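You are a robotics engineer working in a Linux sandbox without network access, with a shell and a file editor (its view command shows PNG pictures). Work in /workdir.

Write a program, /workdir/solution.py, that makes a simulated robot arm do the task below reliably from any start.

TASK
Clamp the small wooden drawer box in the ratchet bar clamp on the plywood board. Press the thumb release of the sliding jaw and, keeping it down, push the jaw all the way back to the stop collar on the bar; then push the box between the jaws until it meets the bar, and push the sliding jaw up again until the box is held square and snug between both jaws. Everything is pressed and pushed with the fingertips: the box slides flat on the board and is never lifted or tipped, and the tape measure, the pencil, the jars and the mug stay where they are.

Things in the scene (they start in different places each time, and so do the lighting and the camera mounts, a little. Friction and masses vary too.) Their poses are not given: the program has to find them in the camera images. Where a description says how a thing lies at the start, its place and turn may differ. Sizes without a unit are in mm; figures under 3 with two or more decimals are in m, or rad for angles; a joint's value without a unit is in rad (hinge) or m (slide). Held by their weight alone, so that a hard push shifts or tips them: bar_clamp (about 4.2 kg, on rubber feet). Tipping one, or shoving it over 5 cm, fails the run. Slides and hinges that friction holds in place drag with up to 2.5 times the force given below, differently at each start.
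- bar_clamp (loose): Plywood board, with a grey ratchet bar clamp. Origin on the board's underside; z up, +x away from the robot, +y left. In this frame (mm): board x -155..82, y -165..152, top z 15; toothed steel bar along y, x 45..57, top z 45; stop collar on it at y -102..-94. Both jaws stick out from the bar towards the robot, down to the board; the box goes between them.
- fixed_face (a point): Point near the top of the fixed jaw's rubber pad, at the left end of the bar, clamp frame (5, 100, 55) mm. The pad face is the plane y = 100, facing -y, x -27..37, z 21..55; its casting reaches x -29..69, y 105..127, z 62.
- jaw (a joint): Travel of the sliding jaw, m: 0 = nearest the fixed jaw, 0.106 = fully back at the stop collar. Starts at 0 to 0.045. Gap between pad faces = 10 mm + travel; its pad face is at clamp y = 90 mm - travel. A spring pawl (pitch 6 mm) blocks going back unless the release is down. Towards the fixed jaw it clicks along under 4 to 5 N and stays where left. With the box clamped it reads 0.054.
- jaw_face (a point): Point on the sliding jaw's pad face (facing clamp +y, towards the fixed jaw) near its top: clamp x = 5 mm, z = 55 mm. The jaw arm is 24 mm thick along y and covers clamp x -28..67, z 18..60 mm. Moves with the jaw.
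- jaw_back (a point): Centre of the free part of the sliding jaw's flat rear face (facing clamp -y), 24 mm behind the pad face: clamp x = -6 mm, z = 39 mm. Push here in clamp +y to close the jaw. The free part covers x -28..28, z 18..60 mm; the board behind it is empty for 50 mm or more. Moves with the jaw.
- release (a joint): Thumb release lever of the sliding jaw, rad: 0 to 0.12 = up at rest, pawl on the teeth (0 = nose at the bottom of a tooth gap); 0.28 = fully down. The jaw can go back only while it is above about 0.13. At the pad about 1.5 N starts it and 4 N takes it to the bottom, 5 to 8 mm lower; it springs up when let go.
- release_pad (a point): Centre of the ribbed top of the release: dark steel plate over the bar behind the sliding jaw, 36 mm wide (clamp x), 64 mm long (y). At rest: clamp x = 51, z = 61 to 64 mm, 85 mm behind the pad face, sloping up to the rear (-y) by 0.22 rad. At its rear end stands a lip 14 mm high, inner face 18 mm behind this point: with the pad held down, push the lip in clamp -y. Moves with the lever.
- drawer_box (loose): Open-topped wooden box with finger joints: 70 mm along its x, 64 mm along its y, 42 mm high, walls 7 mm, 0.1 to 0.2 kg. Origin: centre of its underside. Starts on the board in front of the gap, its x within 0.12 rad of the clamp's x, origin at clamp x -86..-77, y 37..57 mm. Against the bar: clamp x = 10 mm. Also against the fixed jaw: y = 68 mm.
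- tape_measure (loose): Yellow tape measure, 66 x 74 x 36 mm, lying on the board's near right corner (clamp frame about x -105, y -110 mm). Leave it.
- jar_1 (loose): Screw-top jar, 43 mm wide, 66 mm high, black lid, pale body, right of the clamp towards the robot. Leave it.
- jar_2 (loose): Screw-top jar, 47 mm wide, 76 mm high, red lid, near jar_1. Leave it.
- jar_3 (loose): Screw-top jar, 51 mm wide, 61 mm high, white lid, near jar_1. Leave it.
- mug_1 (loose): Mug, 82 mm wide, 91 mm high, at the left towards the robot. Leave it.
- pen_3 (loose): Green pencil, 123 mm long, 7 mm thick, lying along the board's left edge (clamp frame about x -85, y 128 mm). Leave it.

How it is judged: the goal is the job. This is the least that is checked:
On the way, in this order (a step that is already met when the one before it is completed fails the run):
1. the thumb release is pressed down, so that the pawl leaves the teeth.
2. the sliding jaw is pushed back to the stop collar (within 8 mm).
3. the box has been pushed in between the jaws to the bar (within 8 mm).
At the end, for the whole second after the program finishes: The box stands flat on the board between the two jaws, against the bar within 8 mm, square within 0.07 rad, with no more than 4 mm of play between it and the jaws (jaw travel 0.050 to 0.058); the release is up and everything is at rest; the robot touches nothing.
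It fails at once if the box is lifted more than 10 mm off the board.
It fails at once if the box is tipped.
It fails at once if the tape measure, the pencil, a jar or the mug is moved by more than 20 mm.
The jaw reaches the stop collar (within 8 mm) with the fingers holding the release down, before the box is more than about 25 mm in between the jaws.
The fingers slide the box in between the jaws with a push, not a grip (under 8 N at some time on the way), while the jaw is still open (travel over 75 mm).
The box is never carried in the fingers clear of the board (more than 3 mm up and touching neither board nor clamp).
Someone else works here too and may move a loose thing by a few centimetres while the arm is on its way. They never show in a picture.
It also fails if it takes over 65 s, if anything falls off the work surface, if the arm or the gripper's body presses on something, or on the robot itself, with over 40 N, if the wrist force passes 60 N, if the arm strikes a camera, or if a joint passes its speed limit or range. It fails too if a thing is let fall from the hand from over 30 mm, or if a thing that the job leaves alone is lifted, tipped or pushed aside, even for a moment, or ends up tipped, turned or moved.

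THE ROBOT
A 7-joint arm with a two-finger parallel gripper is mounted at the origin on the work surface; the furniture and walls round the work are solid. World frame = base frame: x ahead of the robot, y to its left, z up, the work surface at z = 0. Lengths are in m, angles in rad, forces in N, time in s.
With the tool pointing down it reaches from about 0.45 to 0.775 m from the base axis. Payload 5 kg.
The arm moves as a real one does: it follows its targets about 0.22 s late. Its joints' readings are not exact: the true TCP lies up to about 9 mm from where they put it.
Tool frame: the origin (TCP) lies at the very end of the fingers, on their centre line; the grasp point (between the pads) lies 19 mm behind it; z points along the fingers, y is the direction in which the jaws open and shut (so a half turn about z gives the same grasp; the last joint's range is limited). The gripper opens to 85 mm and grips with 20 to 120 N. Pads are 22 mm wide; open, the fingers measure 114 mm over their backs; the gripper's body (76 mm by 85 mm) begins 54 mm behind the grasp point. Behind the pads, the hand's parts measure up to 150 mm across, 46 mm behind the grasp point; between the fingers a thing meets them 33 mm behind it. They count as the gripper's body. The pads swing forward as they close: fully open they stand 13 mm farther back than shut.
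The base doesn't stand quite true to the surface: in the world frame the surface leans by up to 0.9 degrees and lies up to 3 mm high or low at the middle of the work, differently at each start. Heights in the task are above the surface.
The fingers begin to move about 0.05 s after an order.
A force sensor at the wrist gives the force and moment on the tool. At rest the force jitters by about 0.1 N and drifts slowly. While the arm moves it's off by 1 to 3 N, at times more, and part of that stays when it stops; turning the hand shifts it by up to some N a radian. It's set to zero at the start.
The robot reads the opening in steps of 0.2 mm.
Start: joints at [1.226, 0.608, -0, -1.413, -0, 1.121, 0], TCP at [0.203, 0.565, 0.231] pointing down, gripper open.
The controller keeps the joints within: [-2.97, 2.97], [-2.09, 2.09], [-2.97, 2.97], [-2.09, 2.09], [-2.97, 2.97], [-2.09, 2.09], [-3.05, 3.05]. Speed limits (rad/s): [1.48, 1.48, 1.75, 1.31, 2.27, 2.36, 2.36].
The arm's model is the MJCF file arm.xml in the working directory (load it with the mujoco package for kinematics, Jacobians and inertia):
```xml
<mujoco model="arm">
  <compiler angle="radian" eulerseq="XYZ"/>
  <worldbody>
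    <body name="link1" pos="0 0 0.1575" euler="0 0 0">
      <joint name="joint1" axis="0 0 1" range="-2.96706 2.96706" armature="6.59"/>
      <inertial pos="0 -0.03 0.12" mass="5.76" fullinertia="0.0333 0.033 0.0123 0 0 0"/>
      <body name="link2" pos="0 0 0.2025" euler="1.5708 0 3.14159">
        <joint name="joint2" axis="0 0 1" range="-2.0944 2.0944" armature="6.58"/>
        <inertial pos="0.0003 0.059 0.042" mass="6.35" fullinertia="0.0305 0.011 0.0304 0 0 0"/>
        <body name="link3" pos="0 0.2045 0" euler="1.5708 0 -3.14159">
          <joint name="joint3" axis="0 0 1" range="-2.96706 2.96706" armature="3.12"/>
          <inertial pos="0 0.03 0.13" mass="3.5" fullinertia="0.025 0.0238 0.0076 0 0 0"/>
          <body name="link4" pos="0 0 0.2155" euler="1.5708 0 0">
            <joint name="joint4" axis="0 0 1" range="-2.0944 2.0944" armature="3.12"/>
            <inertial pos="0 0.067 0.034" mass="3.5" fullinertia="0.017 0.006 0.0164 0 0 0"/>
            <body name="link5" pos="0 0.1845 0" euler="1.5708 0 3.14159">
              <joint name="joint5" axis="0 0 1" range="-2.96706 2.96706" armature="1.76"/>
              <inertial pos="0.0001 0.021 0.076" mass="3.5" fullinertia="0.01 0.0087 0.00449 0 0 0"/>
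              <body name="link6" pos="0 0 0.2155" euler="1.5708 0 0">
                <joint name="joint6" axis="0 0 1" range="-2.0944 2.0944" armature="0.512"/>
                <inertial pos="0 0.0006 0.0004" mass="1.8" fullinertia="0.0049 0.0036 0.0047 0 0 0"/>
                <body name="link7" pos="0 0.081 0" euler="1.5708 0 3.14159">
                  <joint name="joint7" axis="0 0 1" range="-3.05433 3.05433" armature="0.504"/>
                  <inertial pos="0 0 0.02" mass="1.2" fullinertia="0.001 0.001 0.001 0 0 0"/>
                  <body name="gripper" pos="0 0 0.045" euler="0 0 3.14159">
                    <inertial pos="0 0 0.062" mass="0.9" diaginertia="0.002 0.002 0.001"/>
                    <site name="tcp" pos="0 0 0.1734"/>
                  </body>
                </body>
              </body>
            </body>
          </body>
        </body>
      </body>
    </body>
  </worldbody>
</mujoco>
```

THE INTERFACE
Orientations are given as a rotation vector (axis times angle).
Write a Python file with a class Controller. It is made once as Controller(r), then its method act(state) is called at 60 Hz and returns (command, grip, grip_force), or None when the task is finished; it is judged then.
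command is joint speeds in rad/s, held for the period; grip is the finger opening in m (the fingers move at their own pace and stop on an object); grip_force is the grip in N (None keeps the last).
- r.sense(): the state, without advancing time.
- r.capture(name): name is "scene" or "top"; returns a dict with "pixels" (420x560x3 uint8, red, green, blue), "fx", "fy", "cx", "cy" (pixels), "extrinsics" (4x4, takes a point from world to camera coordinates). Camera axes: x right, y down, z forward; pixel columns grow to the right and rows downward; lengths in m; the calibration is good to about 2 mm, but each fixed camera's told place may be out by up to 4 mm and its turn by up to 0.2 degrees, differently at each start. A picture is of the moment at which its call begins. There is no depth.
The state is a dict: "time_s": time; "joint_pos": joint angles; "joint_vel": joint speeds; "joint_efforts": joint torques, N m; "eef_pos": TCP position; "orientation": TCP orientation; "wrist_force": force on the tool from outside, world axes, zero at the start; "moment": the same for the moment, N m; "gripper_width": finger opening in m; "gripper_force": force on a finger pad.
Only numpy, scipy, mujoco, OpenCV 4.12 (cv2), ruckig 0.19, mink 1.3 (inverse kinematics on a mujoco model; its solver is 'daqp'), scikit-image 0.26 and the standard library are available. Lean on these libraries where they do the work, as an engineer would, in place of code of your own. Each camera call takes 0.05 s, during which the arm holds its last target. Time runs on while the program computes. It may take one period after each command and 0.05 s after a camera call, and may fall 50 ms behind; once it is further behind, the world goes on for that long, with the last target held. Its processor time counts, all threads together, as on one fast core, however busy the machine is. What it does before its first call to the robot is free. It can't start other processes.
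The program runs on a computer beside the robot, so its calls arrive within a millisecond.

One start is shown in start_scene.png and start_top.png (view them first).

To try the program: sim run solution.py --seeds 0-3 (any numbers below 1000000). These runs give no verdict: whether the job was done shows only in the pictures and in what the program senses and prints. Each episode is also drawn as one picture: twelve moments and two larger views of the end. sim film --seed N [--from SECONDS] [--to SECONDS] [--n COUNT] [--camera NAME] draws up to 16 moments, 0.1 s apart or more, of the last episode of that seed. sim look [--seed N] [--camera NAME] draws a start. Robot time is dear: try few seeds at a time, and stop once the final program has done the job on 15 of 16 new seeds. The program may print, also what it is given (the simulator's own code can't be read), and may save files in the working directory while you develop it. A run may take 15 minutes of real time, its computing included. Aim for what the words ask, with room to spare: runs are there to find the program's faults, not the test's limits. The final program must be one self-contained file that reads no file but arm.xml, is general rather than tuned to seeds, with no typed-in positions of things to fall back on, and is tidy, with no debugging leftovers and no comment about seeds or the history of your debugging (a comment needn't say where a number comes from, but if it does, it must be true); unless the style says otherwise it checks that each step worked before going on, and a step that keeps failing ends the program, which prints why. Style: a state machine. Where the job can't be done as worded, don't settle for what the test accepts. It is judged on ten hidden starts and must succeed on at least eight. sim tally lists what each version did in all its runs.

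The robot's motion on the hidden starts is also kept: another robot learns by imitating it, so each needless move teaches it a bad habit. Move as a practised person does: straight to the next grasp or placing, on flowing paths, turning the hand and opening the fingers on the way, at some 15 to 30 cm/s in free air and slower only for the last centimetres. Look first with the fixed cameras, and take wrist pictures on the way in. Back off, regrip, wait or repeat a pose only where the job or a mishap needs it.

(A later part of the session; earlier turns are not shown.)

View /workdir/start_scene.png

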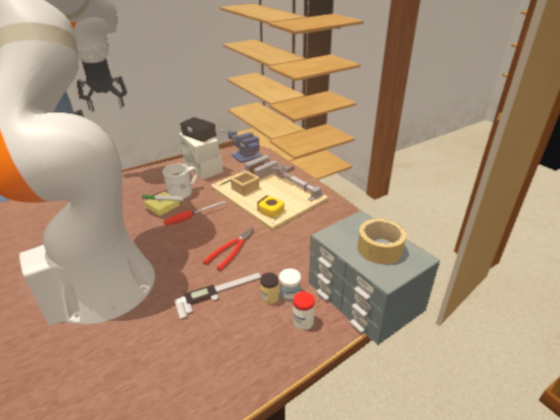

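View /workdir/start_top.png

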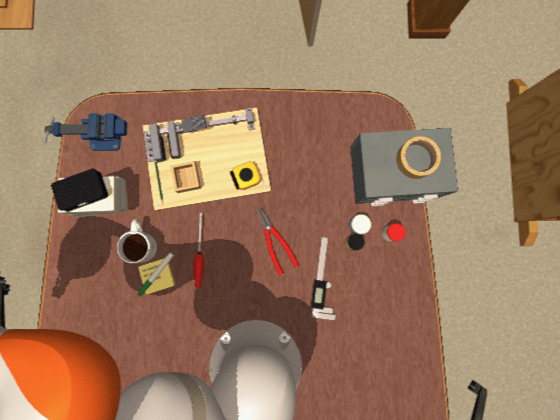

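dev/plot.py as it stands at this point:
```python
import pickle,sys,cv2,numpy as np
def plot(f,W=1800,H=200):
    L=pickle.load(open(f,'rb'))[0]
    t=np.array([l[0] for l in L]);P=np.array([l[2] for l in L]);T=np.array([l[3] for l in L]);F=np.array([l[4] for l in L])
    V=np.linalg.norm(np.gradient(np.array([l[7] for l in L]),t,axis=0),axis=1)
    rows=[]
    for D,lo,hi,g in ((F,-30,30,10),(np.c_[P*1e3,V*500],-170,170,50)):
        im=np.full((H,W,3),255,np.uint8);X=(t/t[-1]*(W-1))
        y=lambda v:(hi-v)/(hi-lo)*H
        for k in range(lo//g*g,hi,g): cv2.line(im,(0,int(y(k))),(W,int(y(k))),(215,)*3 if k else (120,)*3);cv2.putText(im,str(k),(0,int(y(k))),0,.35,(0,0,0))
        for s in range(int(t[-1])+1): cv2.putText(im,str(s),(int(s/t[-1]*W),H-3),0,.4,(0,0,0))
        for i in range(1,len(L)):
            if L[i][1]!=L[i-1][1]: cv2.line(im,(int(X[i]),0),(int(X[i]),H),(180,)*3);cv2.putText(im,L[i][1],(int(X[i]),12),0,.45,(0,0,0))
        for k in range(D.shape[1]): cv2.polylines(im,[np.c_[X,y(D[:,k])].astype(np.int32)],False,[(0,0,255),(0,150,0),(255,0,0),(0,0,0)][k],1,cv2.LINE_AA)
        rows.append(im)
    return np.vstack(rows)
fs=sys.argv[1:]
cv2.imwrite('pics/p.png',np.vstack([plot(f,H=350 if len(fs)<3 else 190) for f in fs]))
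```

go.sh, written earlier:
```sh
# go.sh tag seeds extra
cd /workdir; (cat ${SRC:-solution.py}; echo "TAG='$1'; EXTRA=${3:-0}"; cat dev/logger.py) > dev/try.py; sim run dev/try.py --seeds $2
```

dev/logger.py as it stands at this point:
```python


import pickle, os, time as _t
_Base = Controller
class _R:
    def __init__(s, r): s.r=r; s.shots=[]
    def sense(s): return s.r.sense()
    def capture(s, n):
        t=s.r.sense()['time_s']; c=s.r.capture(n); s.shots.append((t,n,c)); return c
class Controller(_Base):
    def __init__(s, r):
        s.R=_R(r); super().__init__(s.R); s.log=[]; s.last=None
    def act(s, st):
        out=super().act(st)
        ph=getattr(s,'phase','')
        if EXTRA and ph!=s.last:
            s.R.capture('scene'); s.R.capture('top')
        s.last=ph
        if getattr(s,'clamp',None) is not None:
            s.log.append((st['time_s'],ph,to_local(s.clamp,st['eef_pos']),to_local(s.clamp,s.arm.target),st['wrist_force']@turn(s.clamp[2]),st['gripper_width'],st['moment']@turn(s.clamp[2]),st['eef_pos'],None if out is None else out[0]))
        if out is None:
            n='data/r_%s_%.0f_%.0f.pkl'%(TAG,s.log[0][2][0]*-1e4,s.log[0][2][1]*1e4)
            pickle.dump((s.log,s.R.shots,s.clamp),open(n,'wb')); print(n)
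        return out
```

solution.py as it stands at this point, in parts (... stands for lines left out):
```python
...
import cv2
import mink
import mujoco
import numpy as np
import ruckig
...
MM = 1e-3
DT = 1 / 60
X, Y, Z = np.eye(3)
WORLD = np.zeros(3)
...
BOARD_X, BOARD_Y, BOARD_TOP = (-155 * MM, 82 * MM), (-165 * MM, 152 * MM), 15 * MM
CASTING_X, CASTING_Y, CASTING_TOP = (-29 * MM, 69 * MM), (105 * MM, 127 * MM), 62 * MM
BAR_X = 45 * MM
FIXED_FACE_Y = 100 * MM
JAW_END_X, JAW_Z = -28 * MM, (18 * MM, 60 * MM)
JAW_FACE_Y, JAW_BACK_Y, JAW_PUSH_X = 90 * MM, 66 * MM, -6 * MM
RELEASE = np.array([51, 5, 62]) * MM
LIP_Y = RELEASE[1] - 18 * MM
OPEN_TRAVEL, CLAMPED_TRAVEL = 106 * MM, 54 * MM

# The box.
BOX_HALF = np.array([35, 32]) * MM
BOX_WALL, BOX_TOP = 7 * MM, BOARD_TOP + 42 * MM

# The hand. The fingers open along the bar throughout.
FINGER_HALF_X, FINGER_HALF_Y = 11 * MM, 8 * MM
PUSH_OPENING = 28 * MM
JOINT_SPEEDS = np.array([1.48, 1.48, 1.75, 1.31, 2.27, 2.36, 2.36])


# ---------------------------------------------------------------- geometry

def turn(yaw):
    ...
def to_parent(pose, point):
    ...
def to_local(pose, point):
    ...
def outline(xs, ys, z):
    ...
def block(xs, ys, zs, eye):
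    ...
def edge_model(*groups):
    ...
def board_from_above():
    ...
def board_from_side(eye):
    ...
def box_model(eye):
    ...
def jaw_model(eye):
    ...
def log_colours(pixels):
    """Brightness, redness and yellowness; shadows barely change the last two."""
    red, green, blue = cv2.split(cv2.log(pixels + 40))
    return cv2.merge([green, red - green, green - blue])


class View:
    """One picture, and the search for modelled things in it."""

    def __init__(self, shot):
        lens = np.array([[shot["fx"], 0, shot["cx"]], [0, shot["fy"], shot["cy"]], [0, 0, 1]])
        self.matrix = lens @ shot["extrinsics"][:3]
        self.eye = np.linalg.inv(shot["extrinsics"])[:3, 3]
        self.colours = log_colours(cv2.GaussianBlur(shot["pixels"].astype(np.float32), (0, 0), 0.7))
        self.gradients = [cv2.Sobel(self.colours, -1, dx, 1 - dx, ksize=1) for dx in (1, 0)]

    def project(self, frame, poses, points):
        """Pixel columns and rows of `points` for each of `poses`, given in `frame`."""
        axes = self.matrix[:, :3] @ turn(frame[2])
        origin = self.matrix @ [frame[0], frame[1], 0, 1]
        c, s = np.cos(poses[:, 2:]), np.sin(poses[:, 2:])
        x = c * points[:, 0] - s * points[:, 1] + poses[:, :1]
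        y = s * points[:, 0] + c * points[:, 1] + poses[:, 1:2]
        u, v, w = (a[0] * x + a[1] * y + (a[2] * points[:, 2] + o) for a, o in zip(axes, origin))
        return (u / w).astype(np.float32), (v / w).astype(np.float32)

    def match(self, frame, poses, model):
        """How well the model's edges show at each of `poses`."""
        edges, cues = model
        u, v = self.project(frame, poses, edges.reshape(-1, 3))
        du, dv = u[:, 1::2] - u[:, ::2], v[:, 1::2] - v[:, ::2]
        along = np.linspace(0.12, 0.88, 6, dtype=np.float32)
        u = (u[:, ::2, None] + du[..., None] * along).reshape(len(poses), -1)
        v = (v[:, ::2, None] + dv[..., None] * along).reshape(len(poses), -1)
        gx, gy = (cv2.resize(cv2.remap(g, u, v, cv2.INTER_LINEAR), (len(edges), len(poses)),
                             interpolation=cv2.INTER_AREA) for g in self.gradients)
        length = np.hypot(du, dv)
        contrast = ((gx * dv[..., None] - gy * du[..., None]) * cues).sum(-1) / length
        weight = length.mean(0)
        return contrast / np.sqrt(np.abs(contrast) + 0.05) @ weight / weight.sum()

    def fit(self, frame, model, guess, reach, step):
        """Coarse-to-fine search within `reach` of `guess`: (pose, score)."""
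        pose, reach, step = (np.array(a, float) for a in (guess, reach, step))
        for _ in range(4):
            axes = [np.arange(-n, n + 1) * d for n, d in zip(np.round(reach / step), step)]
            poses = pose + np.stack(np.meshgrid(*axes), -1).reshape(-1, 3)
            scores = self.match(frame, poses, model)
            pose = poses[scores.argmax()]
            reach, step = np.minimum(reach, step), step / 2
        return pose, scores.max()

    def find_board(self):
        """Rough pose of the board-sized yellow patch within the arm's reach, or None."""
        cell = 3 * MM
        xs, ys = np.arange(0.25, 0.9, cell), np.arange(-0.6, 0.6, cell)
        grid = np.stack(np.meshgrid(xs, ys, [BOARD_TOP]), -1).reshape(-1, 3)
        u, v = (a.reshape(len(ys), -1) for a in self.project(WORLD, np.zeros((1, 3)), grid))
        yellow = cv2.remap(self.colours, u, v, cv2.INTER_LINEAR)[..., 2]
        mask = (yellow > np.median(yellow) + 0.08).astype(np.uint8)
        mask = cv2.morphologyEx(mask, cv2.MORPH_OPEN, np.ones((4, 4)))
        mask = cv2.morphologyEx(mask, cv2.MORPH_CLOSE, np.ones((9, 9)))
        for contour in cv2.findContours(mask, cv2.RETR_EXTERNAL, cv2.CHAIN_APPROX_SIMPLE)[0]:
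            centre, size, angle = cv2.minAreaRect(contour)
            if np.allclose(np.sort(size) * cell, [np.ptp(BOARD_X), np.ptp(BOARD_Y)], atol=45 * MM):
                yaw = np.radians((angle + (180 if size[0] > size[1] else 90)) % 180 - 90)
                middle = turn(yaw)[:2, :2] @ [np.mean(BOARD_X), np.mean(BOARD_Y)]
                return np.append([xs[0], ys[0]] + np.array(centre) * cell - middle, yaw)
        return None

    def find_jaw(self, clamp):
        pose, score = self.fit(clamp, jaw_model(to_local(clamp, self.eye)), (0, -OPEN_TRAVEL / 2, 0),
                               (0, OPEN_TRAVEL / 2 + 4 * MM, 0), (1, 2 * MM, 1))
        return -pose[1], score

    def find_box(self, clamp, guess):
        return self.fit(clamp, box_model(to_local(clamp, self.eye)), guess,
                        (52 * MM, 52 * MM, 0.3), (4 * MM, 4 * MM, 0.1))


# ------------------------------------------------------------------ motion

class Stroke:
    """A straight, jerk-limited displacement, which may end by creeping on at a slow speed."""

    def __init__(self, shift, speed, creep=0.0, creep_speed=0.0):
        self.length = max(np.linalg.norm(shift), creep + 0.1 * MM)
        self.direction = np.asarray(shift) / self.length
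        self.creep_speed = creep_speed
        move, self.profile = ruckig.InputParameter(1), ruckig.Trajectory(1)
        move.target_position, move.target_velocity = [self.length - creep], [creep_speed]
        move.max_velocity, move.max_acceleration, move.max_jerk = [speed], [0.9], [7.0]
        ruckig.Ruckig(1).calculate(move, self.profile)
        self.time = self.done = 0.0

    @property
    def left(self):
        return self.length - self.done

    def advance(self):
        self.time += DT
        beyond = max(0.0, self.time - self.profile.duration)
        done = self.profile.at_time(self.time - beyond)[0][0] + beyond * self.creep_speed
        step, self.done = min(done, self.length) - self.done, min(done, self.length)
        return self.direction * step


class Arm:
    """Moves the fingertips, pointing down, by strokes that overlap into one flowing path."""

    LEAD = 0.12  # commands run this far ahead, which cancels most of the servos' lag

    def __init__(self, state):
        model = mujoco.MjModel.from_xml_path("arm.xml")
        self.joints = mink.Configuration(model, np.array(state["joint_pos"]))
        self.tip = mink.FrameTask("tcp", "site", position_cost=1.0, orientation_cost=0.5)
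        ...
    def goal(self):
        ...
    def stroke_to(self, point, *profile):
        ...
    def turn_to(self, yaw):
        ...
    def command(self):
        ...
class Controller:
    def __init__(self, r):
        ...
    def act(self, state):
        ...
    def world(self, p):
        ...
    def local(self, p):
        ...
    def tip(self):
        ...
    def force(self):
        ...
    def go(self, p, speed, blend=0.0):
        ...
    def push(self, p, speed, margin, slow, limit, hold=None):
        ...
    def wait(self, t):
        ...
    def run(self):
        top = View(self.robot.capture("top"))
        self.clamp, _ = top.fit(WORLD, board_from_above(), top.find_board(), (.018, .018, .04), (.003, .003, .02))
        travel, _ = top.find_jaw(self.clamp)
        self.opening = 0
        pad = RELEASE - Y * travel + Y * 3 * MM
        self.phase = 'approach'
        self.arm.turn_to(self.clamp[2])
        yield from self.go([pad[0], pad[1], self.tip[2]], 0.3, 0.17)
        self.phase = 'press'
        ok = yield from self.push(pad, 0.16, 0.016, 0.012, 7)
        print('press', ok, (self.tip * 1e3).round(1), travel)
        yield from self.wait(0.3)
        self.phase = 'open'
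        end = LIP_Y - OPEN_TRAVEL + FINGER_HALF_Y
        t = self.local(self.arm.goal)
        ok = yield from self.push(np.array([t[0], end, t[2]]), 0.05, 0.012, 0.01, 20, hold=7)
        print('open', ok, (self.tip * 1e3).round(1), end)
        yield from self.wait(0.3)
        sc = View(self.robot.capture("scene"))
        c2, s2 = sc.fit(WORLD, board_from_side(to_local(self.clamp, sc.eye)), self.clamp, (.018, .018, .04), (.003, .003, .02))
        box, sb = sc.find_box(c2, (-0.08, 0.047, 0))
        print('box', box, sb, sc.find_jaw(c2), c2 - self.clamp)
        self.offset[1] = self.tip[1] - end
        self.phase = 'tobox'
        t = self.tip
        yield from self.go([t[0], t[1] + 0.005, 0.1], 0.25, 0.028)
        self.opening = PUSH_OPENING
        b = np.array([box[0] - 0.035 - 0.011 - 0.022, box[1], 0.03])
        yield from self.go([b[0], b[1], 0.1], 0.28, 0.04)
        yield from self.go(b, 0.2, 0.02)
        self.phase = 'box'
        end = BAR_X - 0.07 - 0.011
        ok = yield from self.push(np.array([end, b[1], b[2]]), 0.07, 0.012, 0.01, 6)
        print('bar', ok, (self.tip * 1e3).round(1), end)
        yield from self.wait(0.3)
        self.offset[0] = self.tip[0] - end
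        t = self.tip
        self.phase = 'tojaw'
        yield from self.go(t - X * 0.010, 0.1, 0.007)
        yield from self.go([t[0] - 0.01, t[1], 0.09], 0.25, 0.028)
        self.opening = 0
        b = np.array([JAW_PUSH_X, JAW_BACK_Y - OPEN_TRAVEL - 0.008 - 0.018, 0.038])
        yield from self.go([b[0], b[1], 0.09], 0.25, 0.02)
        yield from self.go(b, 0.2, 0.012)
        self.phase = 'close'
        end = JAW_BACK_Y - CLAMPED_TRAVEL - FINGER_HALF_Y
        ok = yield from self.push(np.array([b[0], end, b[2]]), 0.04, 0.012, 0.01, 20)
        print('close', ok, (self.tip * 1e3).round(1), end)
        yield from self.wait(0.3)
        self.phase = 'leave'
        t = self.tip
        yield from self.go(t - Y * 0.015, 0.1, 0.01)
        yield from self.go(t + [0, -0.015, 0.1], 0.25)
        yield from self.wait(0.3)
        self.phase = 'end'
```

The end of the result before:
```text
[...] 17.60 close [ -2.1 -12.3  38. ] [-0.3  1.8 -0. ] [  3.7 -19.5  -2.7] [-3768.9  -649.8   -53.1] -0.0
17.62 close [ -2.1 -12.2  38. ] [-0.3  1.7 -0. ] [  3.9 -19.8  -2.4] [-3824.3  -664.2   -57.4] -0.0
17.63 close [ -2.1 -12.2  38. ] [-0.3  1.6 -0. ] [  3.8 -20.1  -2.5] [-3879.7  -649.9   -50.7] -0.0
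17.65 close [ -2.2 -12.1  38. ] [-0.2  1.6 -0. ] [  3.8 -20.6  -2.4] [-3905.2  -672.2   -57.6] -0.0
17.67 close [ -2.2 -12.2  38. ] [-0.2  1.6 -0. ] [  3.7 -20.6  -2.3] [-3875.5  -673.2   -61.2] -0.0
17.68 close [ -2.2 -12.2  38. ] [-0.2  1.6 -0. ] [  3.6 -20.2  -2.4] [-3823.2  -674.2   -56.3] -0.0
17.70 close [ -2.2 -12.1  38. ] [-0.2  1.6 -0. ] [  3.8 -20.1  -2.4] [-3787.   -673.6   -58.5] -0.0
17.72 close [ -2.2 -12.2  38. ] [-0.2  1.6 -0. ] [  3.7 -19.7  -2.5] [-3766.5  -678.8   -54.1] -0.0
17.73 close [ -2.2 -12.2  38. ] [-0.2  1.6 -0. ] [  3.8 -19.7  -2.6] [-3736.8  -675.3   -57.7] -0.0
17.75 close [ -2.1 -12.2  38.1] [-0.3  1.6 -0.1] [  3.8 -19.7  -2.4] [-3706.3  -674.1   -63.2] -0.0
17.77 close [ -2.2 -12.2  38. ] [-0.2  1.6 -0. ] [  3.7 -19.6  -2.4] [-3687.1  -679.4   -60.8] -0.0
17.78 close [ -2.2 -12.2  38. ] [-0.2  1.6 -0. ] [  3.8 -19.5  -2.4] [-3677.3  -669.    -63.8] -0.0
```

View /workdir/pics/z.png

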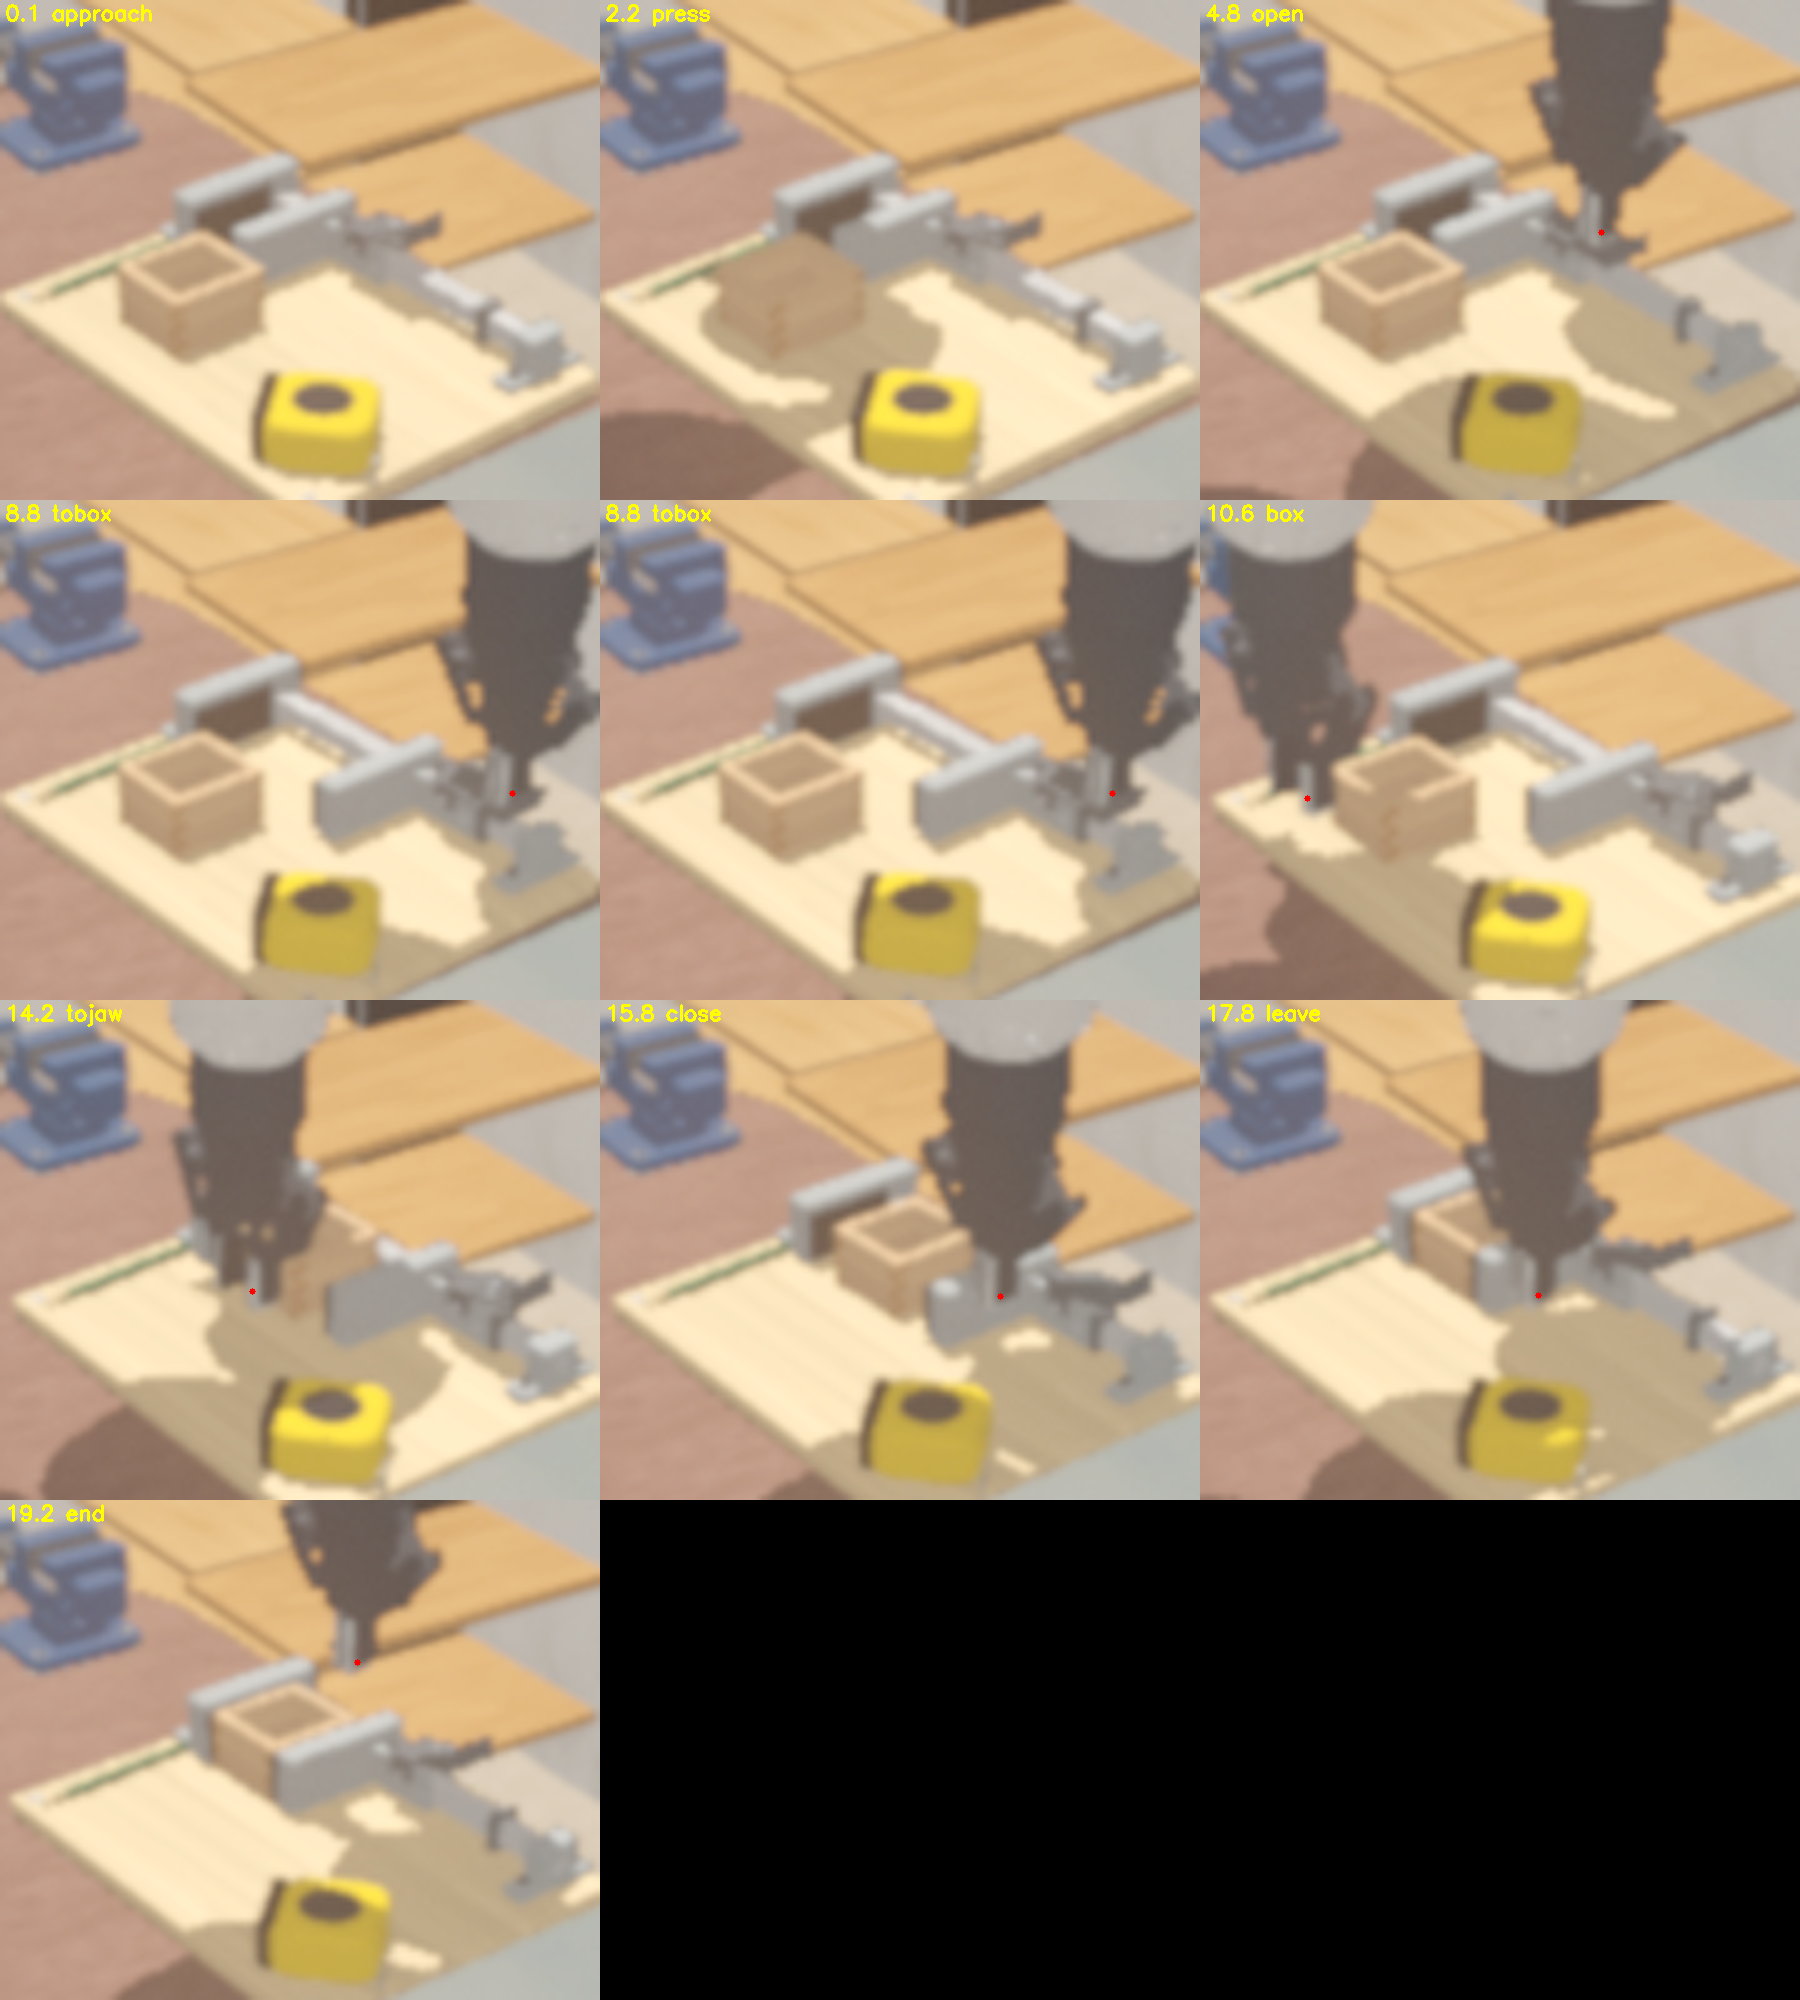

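```bash
cd /workdir; python3 - <<'E'
s=open('solution.py').read()
s=s.replace("LEAD = 0.12","LEAD = 0.10").replace("11 * MM, 8 * MM","11 * MM, 12 * MM")
a=s.index("        pad = RELEASE")
s=s[:a]+'''        pad = RELEASE - Y * travel + Y * 6 * MM
        self.phase = 'approach'
        self.arm.turn_to(self.clamp[2])
        yield from self.go([pad[0], pad[1], self.tip[2]], 0.3, 0.19)
        self.phase = 'press'
        ok = yield from self.push(pad, 0.16, 0.014, 0.02, 6)
        print('press', ok, (self.tip * 1e3).round(1), travel)
        self.phase = 'open'
        end = LIP_Y - OPEN_TRAVEL + FINGER_HALF_Y
        t = self.local(self.arm.goal)
        ok = yield from self.push(np.array([t[0], end, t[2]]), 0.07, 0.012, 0.015, 13, hold=7)
        print('open', ok, (self.tip * 1e3).round(1), end)
        sc = View(self.robot.capture("scene"))
        c2, s2 = sc.fit(WORLD, board_from_side(to_local(self.clamp, sc.eye)), self.clamp, (.018, .018, .04), (.003, .003, .02))
        box, sb = sc.find_box(c2, (-0.08, 0.047, 0))
        print('box', box, sb, sc.find_jaw(c2), c2 - self.clamp)
        self.offset[1] = self.tip[1] - end
        self.offset[2] = self.tip[2] - 0.056
        self.phase = 'tobox'
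        t = self.tip
        yield from self.go(t + Y * 0.009, 0.25, 0.0085)
        yield from self.go([t[0], t[1] + 0.009, 0.095], 0.25, 0.032)
        b = np.array([box[0] - 0.035 - 0.011 - 0.02, box[1], 0.036])
        yield from self.go([b[0], b[1], 0.095], 0.28, 0.15)
        self.opening = PUSH_OPENING
        while self.arm.strokes[-1].left > 0.05:
            yield
        yield from self.go(b, 0.2, 0.025)
        self.phase = 'box'
        end = BAR_X - 0.07 - 0.011
        ok = yield from self.push(np.array([end, b[1], b[2]]), 0.08, 0.010, 0.012, 4)
        print('bar', ok, (self.tip * 1e3).round(1), end)
        self.offset[0] = self.tip[0] - end
        t = self.tip
        self.phase = 'tojaw'
        yield from self.go(t - X * 0.010, 0.1, 0.007)
        yield from self.go([t[0] - 0.01, t[1], 0.09], 0.25, 0.036)
        self.opening = 0
        b = np.array([JAW_PUSH_X, JAW_BACK_Y - OPEN_TRAVEL - 0.012 - 0.018, 0.042])
        yield from self.go([b[0], b[1], 0.09], 0.25, 0.025)
        yield from self.go(b, 0.2, 0.015)
        self.phase = 'close'
        end = JAW_BACK_Y - CLAMPED_TRAVEL - FINGER_HALF_Y
        ok = yield from self.push(np.array([b[0], end, b[2]]), 0.05, 0.012, 0.012, 18)
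        print('close', ok, (self.tip * 1e3).round(1), end)
        self.phase = 'leave'
        t = self.tip
        yield from self.go(t - Y * 0.015, 0.1, 0.01)
        yield from self.go(t + [0, -0.015, 0.1], 0.25)
        yield from self.wait(0.3)
        self.phase = 'end'
'''
open('solution.py','w').write(s)
s=open('dev/logger.py').read().replace("if EXTRA and ph!=s.last:","if EXTRA and s.last=='' or EXTRA and ph!=s.last and ph in ('approach','press','box','close','end') or EXTRA and ph in('press','open') and len(s.log)%70==0:")
open('dev/logger.py','w').write(s)
E
sh dev/go.sh b 1-4 1; python3 dev/plot.py data/r_b*
```

View /workdir/pics/p.png

```text
seed 1: ran (19.77 s)
  peaks (forces smoothed over 0.04 s; joint_speed as a share of its limit): {'wrist_N': 24.13, 'joint_speed': 0.66}
  printed:
    press True [51.1  6.4 63.1] 0.004499999999999997
    open True [  51.1 -118.    58.1] -0.107
    box [-0.0825  0.0475 -0.0375] 0.29456285 (np.float64(0.10625), np.float32(0.326822)) [ 0.006    -0.006375 -0.01    ]
    bar True [-27.5  47.5  36. ] -0.036000000000000004
    close True [-5.9  4.3 42. ] 3.469446951953614e-18
    data/r_b_3038_5425.pkl
seed 2: ran (18.6 s)
  peaks (forces smoothed over 0.04 s; joint_speed as a share of its limit): {'wrist_N': 26.29, 'joint_speed': 0.53}
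  printed:
    press True [ 51.2 -26.7  64.9] 0.03725
    open True [  51.2 -114.    59.8] -0.107
    box [-0.0805  0.0545 -0.1125] 0.35771653 (np.float64(0.10400000000000001), np.float32(0.4503851)) [-0.0045    0.001125  0.      ]
    bar True [-34.4  54.5  36. ] -0.036000000000000004
    close True [-6.   4.4 42.2] 3.469446951953614e-18
    data/r_b_4553_4873.pkl
seed 3: ran (18.97 s)
  peaks (forces smoothed over 0.04 s; joint_speed as a share of its limit): {'wrist_N': 24.45, 'joint_speed': 0.64}
  printed:
    press True [51.1  0.2 63.9] 0.010499999999999995
    open True [  51.2 -109.4   61.6] -0.107
    box [-0.086   0.042  -0.1375] 0.36894107 (np.float64(0.10825), np.float32(0.44445837)) [-0.001125  0.0045    0.0075  ]
    bar True [-31.  42.  36.] -0.036000000000000004
    close True [-5.9  4.6 42.1] 3.469446951953614e-18
    data/r_b_3886_5207.pkl
seed 4: ran (19.28 s)
  peaks (forces smoothed over 0.04 s; joint_speed as a share of its limit): {'wrist_N': 23.81, 'joint_speed': 0.61}
  printed:
    press True [51.1 -3.6 63.5] 0.014249999999999999
    open True [  51.3 -110.8   62. ] -0.107
    box [-0.0805  0.0475  0.0375] 0.4219469 (np.float64(0.10450000000000001), np.float32(0.45715293)) [0.002625 0.003    0.0025  ]
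    bar True [-26.3  47.5  36. ] -0.036000000000000004
    close True [-6.2  4.  41.9] 3.469446951953614e-18
    data/r_b_4337_4657.pkl
seed 1 drawn, picture: /workdir/pics/film_19_1.png
seed 2 drawn, picture: /workdir/pics/film_19_2.png
seed 3 drawn, picture: /workdir/pics/film_19_3.png
seed 4 drawn, picture: /workdir/pics/film_19_4.png
4 run
```

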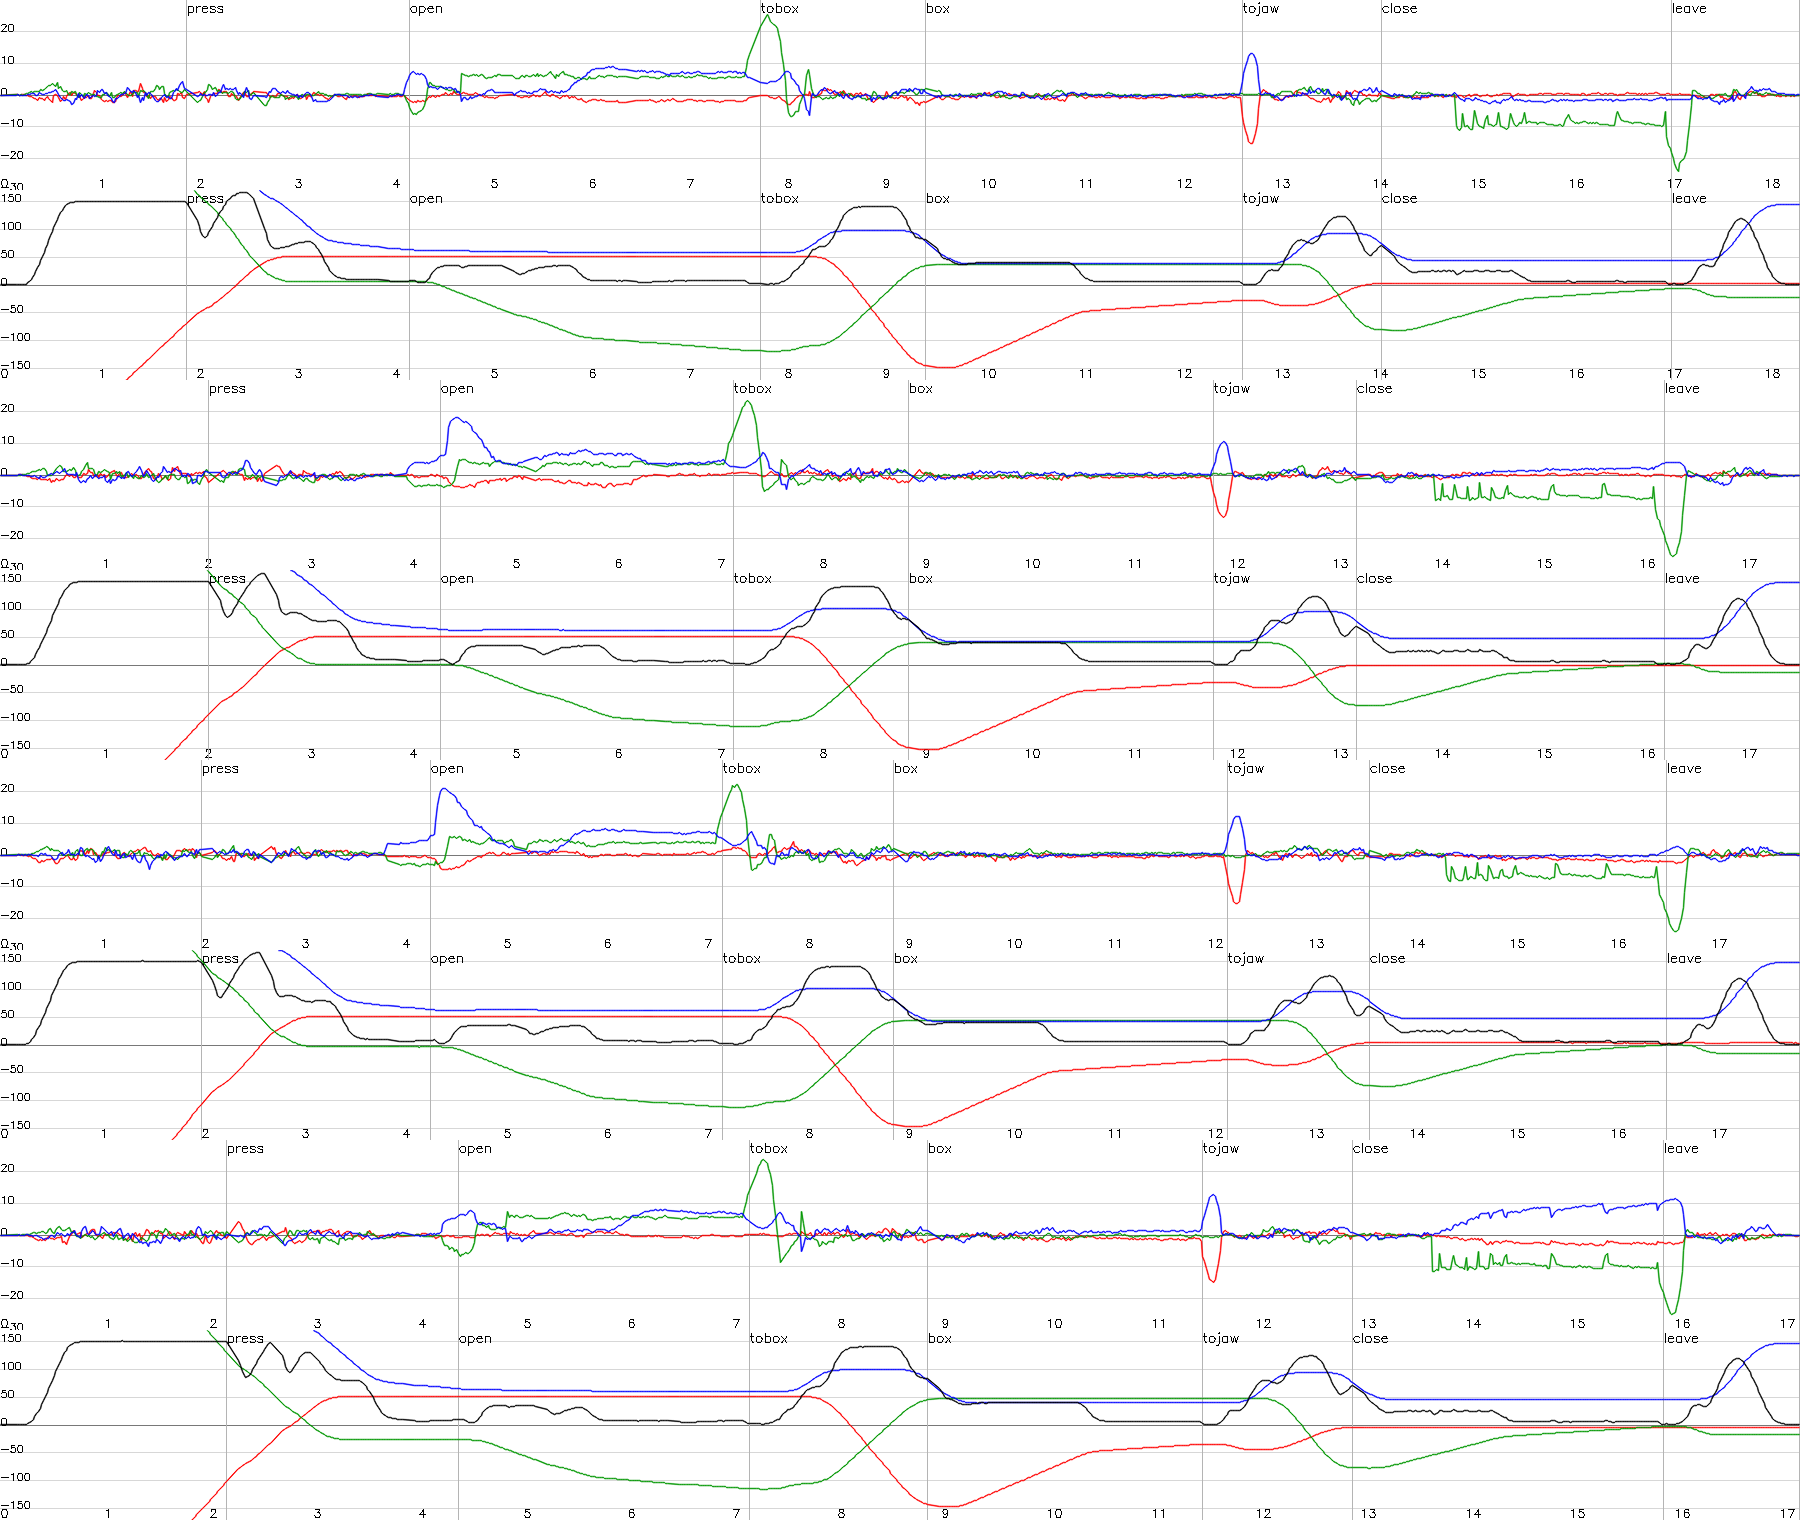

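```bash
cd /workdir; cat > dev/tv2.py <<'E'
import pickle,sys,glob,cv2,numpy as np
sys.path.insert(0,'.')
from solution import *
np.set_printoptions(precision=1,suppress=True,linewidth=200)
ims=[]
for f in sorted(glob.glob('data/r_[ab]*')):
    L,S,c=pickle.load(open(f,'rb'));print(f);c0=None
    for t,n,s in S:
        if n!='scene': continue
        v=View(s);l=min(L,key=lambda l:abs(l[0]-t))
        c2,s2=v.fit(WORLD,board_from_side(to_local(c,v.eye)),c,(.048,.048,.12),(.004,.004,.03))
        if c0 is None:c0=c2
        b,sb=v.find_box(c0,(-.08,.047,0) if l[1] not in('close','end','leave','tojaw') else (.01,.05,0));j,sj=v.find_jaw(c0)
        print('%5.1f %-8s'%(t,l[1]),(c2-c)*1e3,'%.2f'%s2,b*1e3,'%.2f jaw %.1f %.2f'%(sb,j*1e3,sj))
    T=[s['pixels'][60:330,120:420] for t,n,s in S if n=='scene']
    ims.append(np.hstack([T[0],T[-1],cv2.absdiff(T[0],T[-1])]+[s['pixels'][30:300,100:400] for t,n,s in S if n=='top'][2:5]))
cv2.imwrite('pics/z.png',np.vstack(ims)[:,:,::-1])
E
python3 dev/tv2.py
```

View /workdir/pics/z.png

```text
data/r_a_3848_5396.pkl
  0.1 approach [  3.    6.5 -11.2] 0.30 [-77.5  45.   12.5] 0.37 jaw 16.0 0.37
  2.2 press    [  2.5   6.  -15. ] 0.29 [-77.  47.   0.] 0.20 jaw 17.0 0.34
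  4.8 open     [  1.5   8.  -26.2] 0.26 [-77.5  45.   12.5] 0.37 jaw 15.8 0.36
  8.8 tobox    [  3.    7.5 -33.8] 0.27 [-78.   44.5 -12.5] 0.35 jaw 105.3 0.41
  8.8 tobox    [  3.    7.5 -33.8] 0.27 [-78.   44.5 -12.5] 0.35 jaw 105.3 0.42
 10.6 box      [  6.   -8.5 -52.5] 0.22 [-74.   35.  -62.5] 0.33 jaw 112.5 0.36
 14.2 tojaw    [  5.  -9. -45.] 0.22 [  37.   62. -125.] 0.16 jaw 112.5 0.34
 15.8 close    [  3.5   1.  -56.2] 0.24 [11.5 37.  12.5] 0.30 jaw 112.5 0.33
 17.8 leave    [  2.5   5.  -41.2] 0.21 [  13.   64. -125.] 0.22 jaw 62.2 0.26
 19.2 end      [  2.5   4.  -45. ] 0.22 [ 12.5  66.  -50. ] 0.24 jaw 62.0 0.50
data/r_b_3038_5425.pkl
  0.1 approach [  7.   -6.5 -11.3] 0.42 [-84.5  47.  -25. ] 0.40 jaw 4.2 0.29
  1.9 press    [  7.   -6.5 -11.3] 0.42 [-84.5  47.  -25. ] 0.40 jaw 4.2 0.29
  2.6 press    [ 6.5 -7.  -7.5] 0.41 [-84.5  46.5 -37.5] 0.34 jaw 5.0 0.25
  3.9 press    [ 6.5 -7.  -7.5] 0.41 [-85.5  45.  -87.5] 0.25 jaw 4.0 0.18
  5.1 open     [ 5.5 -6.  -3.8] 0.39 [-83.   48.  -62.5] 0.26 jaw 31.8 0.25
  6.4 open     [ 6.  -6.5 -7.5] 0.40 [-83.5  47.5 -50. ] 0.28 jaw 89.8 0.32
  7.7 open     [  6.   -6.5 -11.3] 0.39 [-84.   47.5 -12.5] 0.29 jaw 106.0 0.33
  7.8 tobox    [  6.   -6.5 -11.3] 0.39 [-84.   47.5 -37.5] 0.29 jaw 106.2 0.33
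  9.4 box      [ 6.5 -7.  -7.5] 0.39 [-83.5  46.  -37.5] 0.35 jaw 102.8 0.43
 14.1 close    [  6.5  -8.5 -15. ] 0.39 [  5.   48.  -62.5] 0.29 jaw 103.3 0.39
 18.4 end      [  7.  -6. -15.] 0.40 [  5.5  71.  -37.5] 0.27 jaw 52.8 0.48
data/r_b_3886_5207.pkl
  0.1 approach [-0.5  3.5  7.5] 0.38 [ -86.5   43.  -112.5] 0.38 jaw 13.0 0.32
  2.0 press    [-1.   3.   7.5] 0.36 [ -86.5   43.  -125. ] 0.31 jaw 13.2 0.31
  2.6 press    [-2.   3.5 15. ] 0.36 [ -85.5   45.  -137.5] 0.23 jaw 13.2 0.17
  3.9 press    [-1.5  3.  11.3] 0.35 [ -87.    43.5 -125. ] 0.26 jaw 13.2 0.32
  5.1 open     [-2.   3.   3.7] 0.34 [ -86.5   44.  -162.5] 0.33 jaw 53.0 0.44
  6.4 open     [-1.   4.  11.3] 0.28 [ -86.5   43.  -125. ] 0.37 jaw 106.5 0.45
  7.2 tobox    [-1.   4.5  7.5] 0.29 [ -86.5   43.  -125. ] 0.37 jaw 106.5 0.44
  8.9 box      [-1.5  3.5 11.3] 0.34 [ -84.    44.  -262.5] 0.25 jaw 104.8 0.44
 13.2 close    [-1.5  3.5 11.3] 0.32 [ 8.5 47.5 25. ] 0.36 jaw 103.5 0.37
 17.6 end      [-1.5  3.5 11.3] 0.35 [   8.5   69.5 -112.5] 0.32 jaw 54.2 0.39
data/r_b_4337_4657.pkl
  0.1 approach [3.5 4.  3.8] 0.43 [-81.   46.5  50. ] 0.43 jaw 14.5 0.43
  2.0 press    [3.  4.  7.5] 0.41 [-81.   47.   62.5] 0.37 jaw 14.8 0.42
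  2.6 press    [3.  4.  3.8] 0.42 [-81.5  46.   37.5] 0.34 jaw 15.5 0.39
  3.9 press    [2.5 3.  3.8] 0.43 [-81.   46.5  25. ] 0.42 jaw 14.5 0.42
  5.1 open     [2.5 3.5 3.8] 0.41 [-81.   46.5  25. ] 0.42 jaw 50.5 0.43
  6.4 open     [2.  2.5 0. ] 0.39 [-81.   46.5  25. ] 0.42 jaw 95.8 0.46
  7.2 tobox    [2.5 2.5 3.8] 0.38 [-81.   46.5  25. ] 0.42 jaw 105.3 0.46
  8.9 box      [2.5 4.  7.5] 0.40 [-81.  47.   0.] 0.36 jaw 103.3 0.44
 13.6 close    [2.5 2.5 3.8] 0.40 [   7.5   44.  -112.5] 0.34 jaw 102.0 0.43
 17.9 end      [3.  4.5 7.5] 0.41 [ 7.  69.5 75. ] 0.30 jaw 53.5 0.51
data/r_b_4553_4873.pkl
  0.1 approach [-5.   1.5  0. ] 0.34 [ -80.   54. -125.] 0.36 jaw 36.5 0.30
  2.2 press    [-5.   1.5  0. ] 0.32 [ -80.   54. -125.] 0.32 jaw 36.5 0.30
  2.6 press    [-5.   1.5  0. ] 0.33 [ -80.   54. -125.] 0.35 jaw 36.5 0.29
  3.9 press    [-4.5  1.   3.8] 0.34 [ -80.   54. -125.] 0.35 jaw 36.5 0.29
  5.1 open     [-5.   1.5  0. ] 0.33 [ -80.   54. -100.] 0.36 jaw 53.0 0.45
  6.4 open     [-4.5  2.   0. ] 0.34 [ -80.   54. -125.] 0.36 jaw 94.5 0.45
  7.2 tobox    [-4.5  1.   0. ] 0.33 [ -80.   54. -100.] 0.36 jaw 104.0 0.45
  8.9 box      [-5.   2.  -7.5] 0.30 [ -80.   54. -100.] 0.36 jaw 102.0 0.45
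 12.9 close    [-5.   1.5  0. ] 0.32 [   1.5   59.  -212.5] 0.29 jaw 100.8 0.44
 17.2 end      [-5.   0.5  0. ] 0.35 [10.5 74.   0. ] 0.30 jaw 50.5 0.53
```

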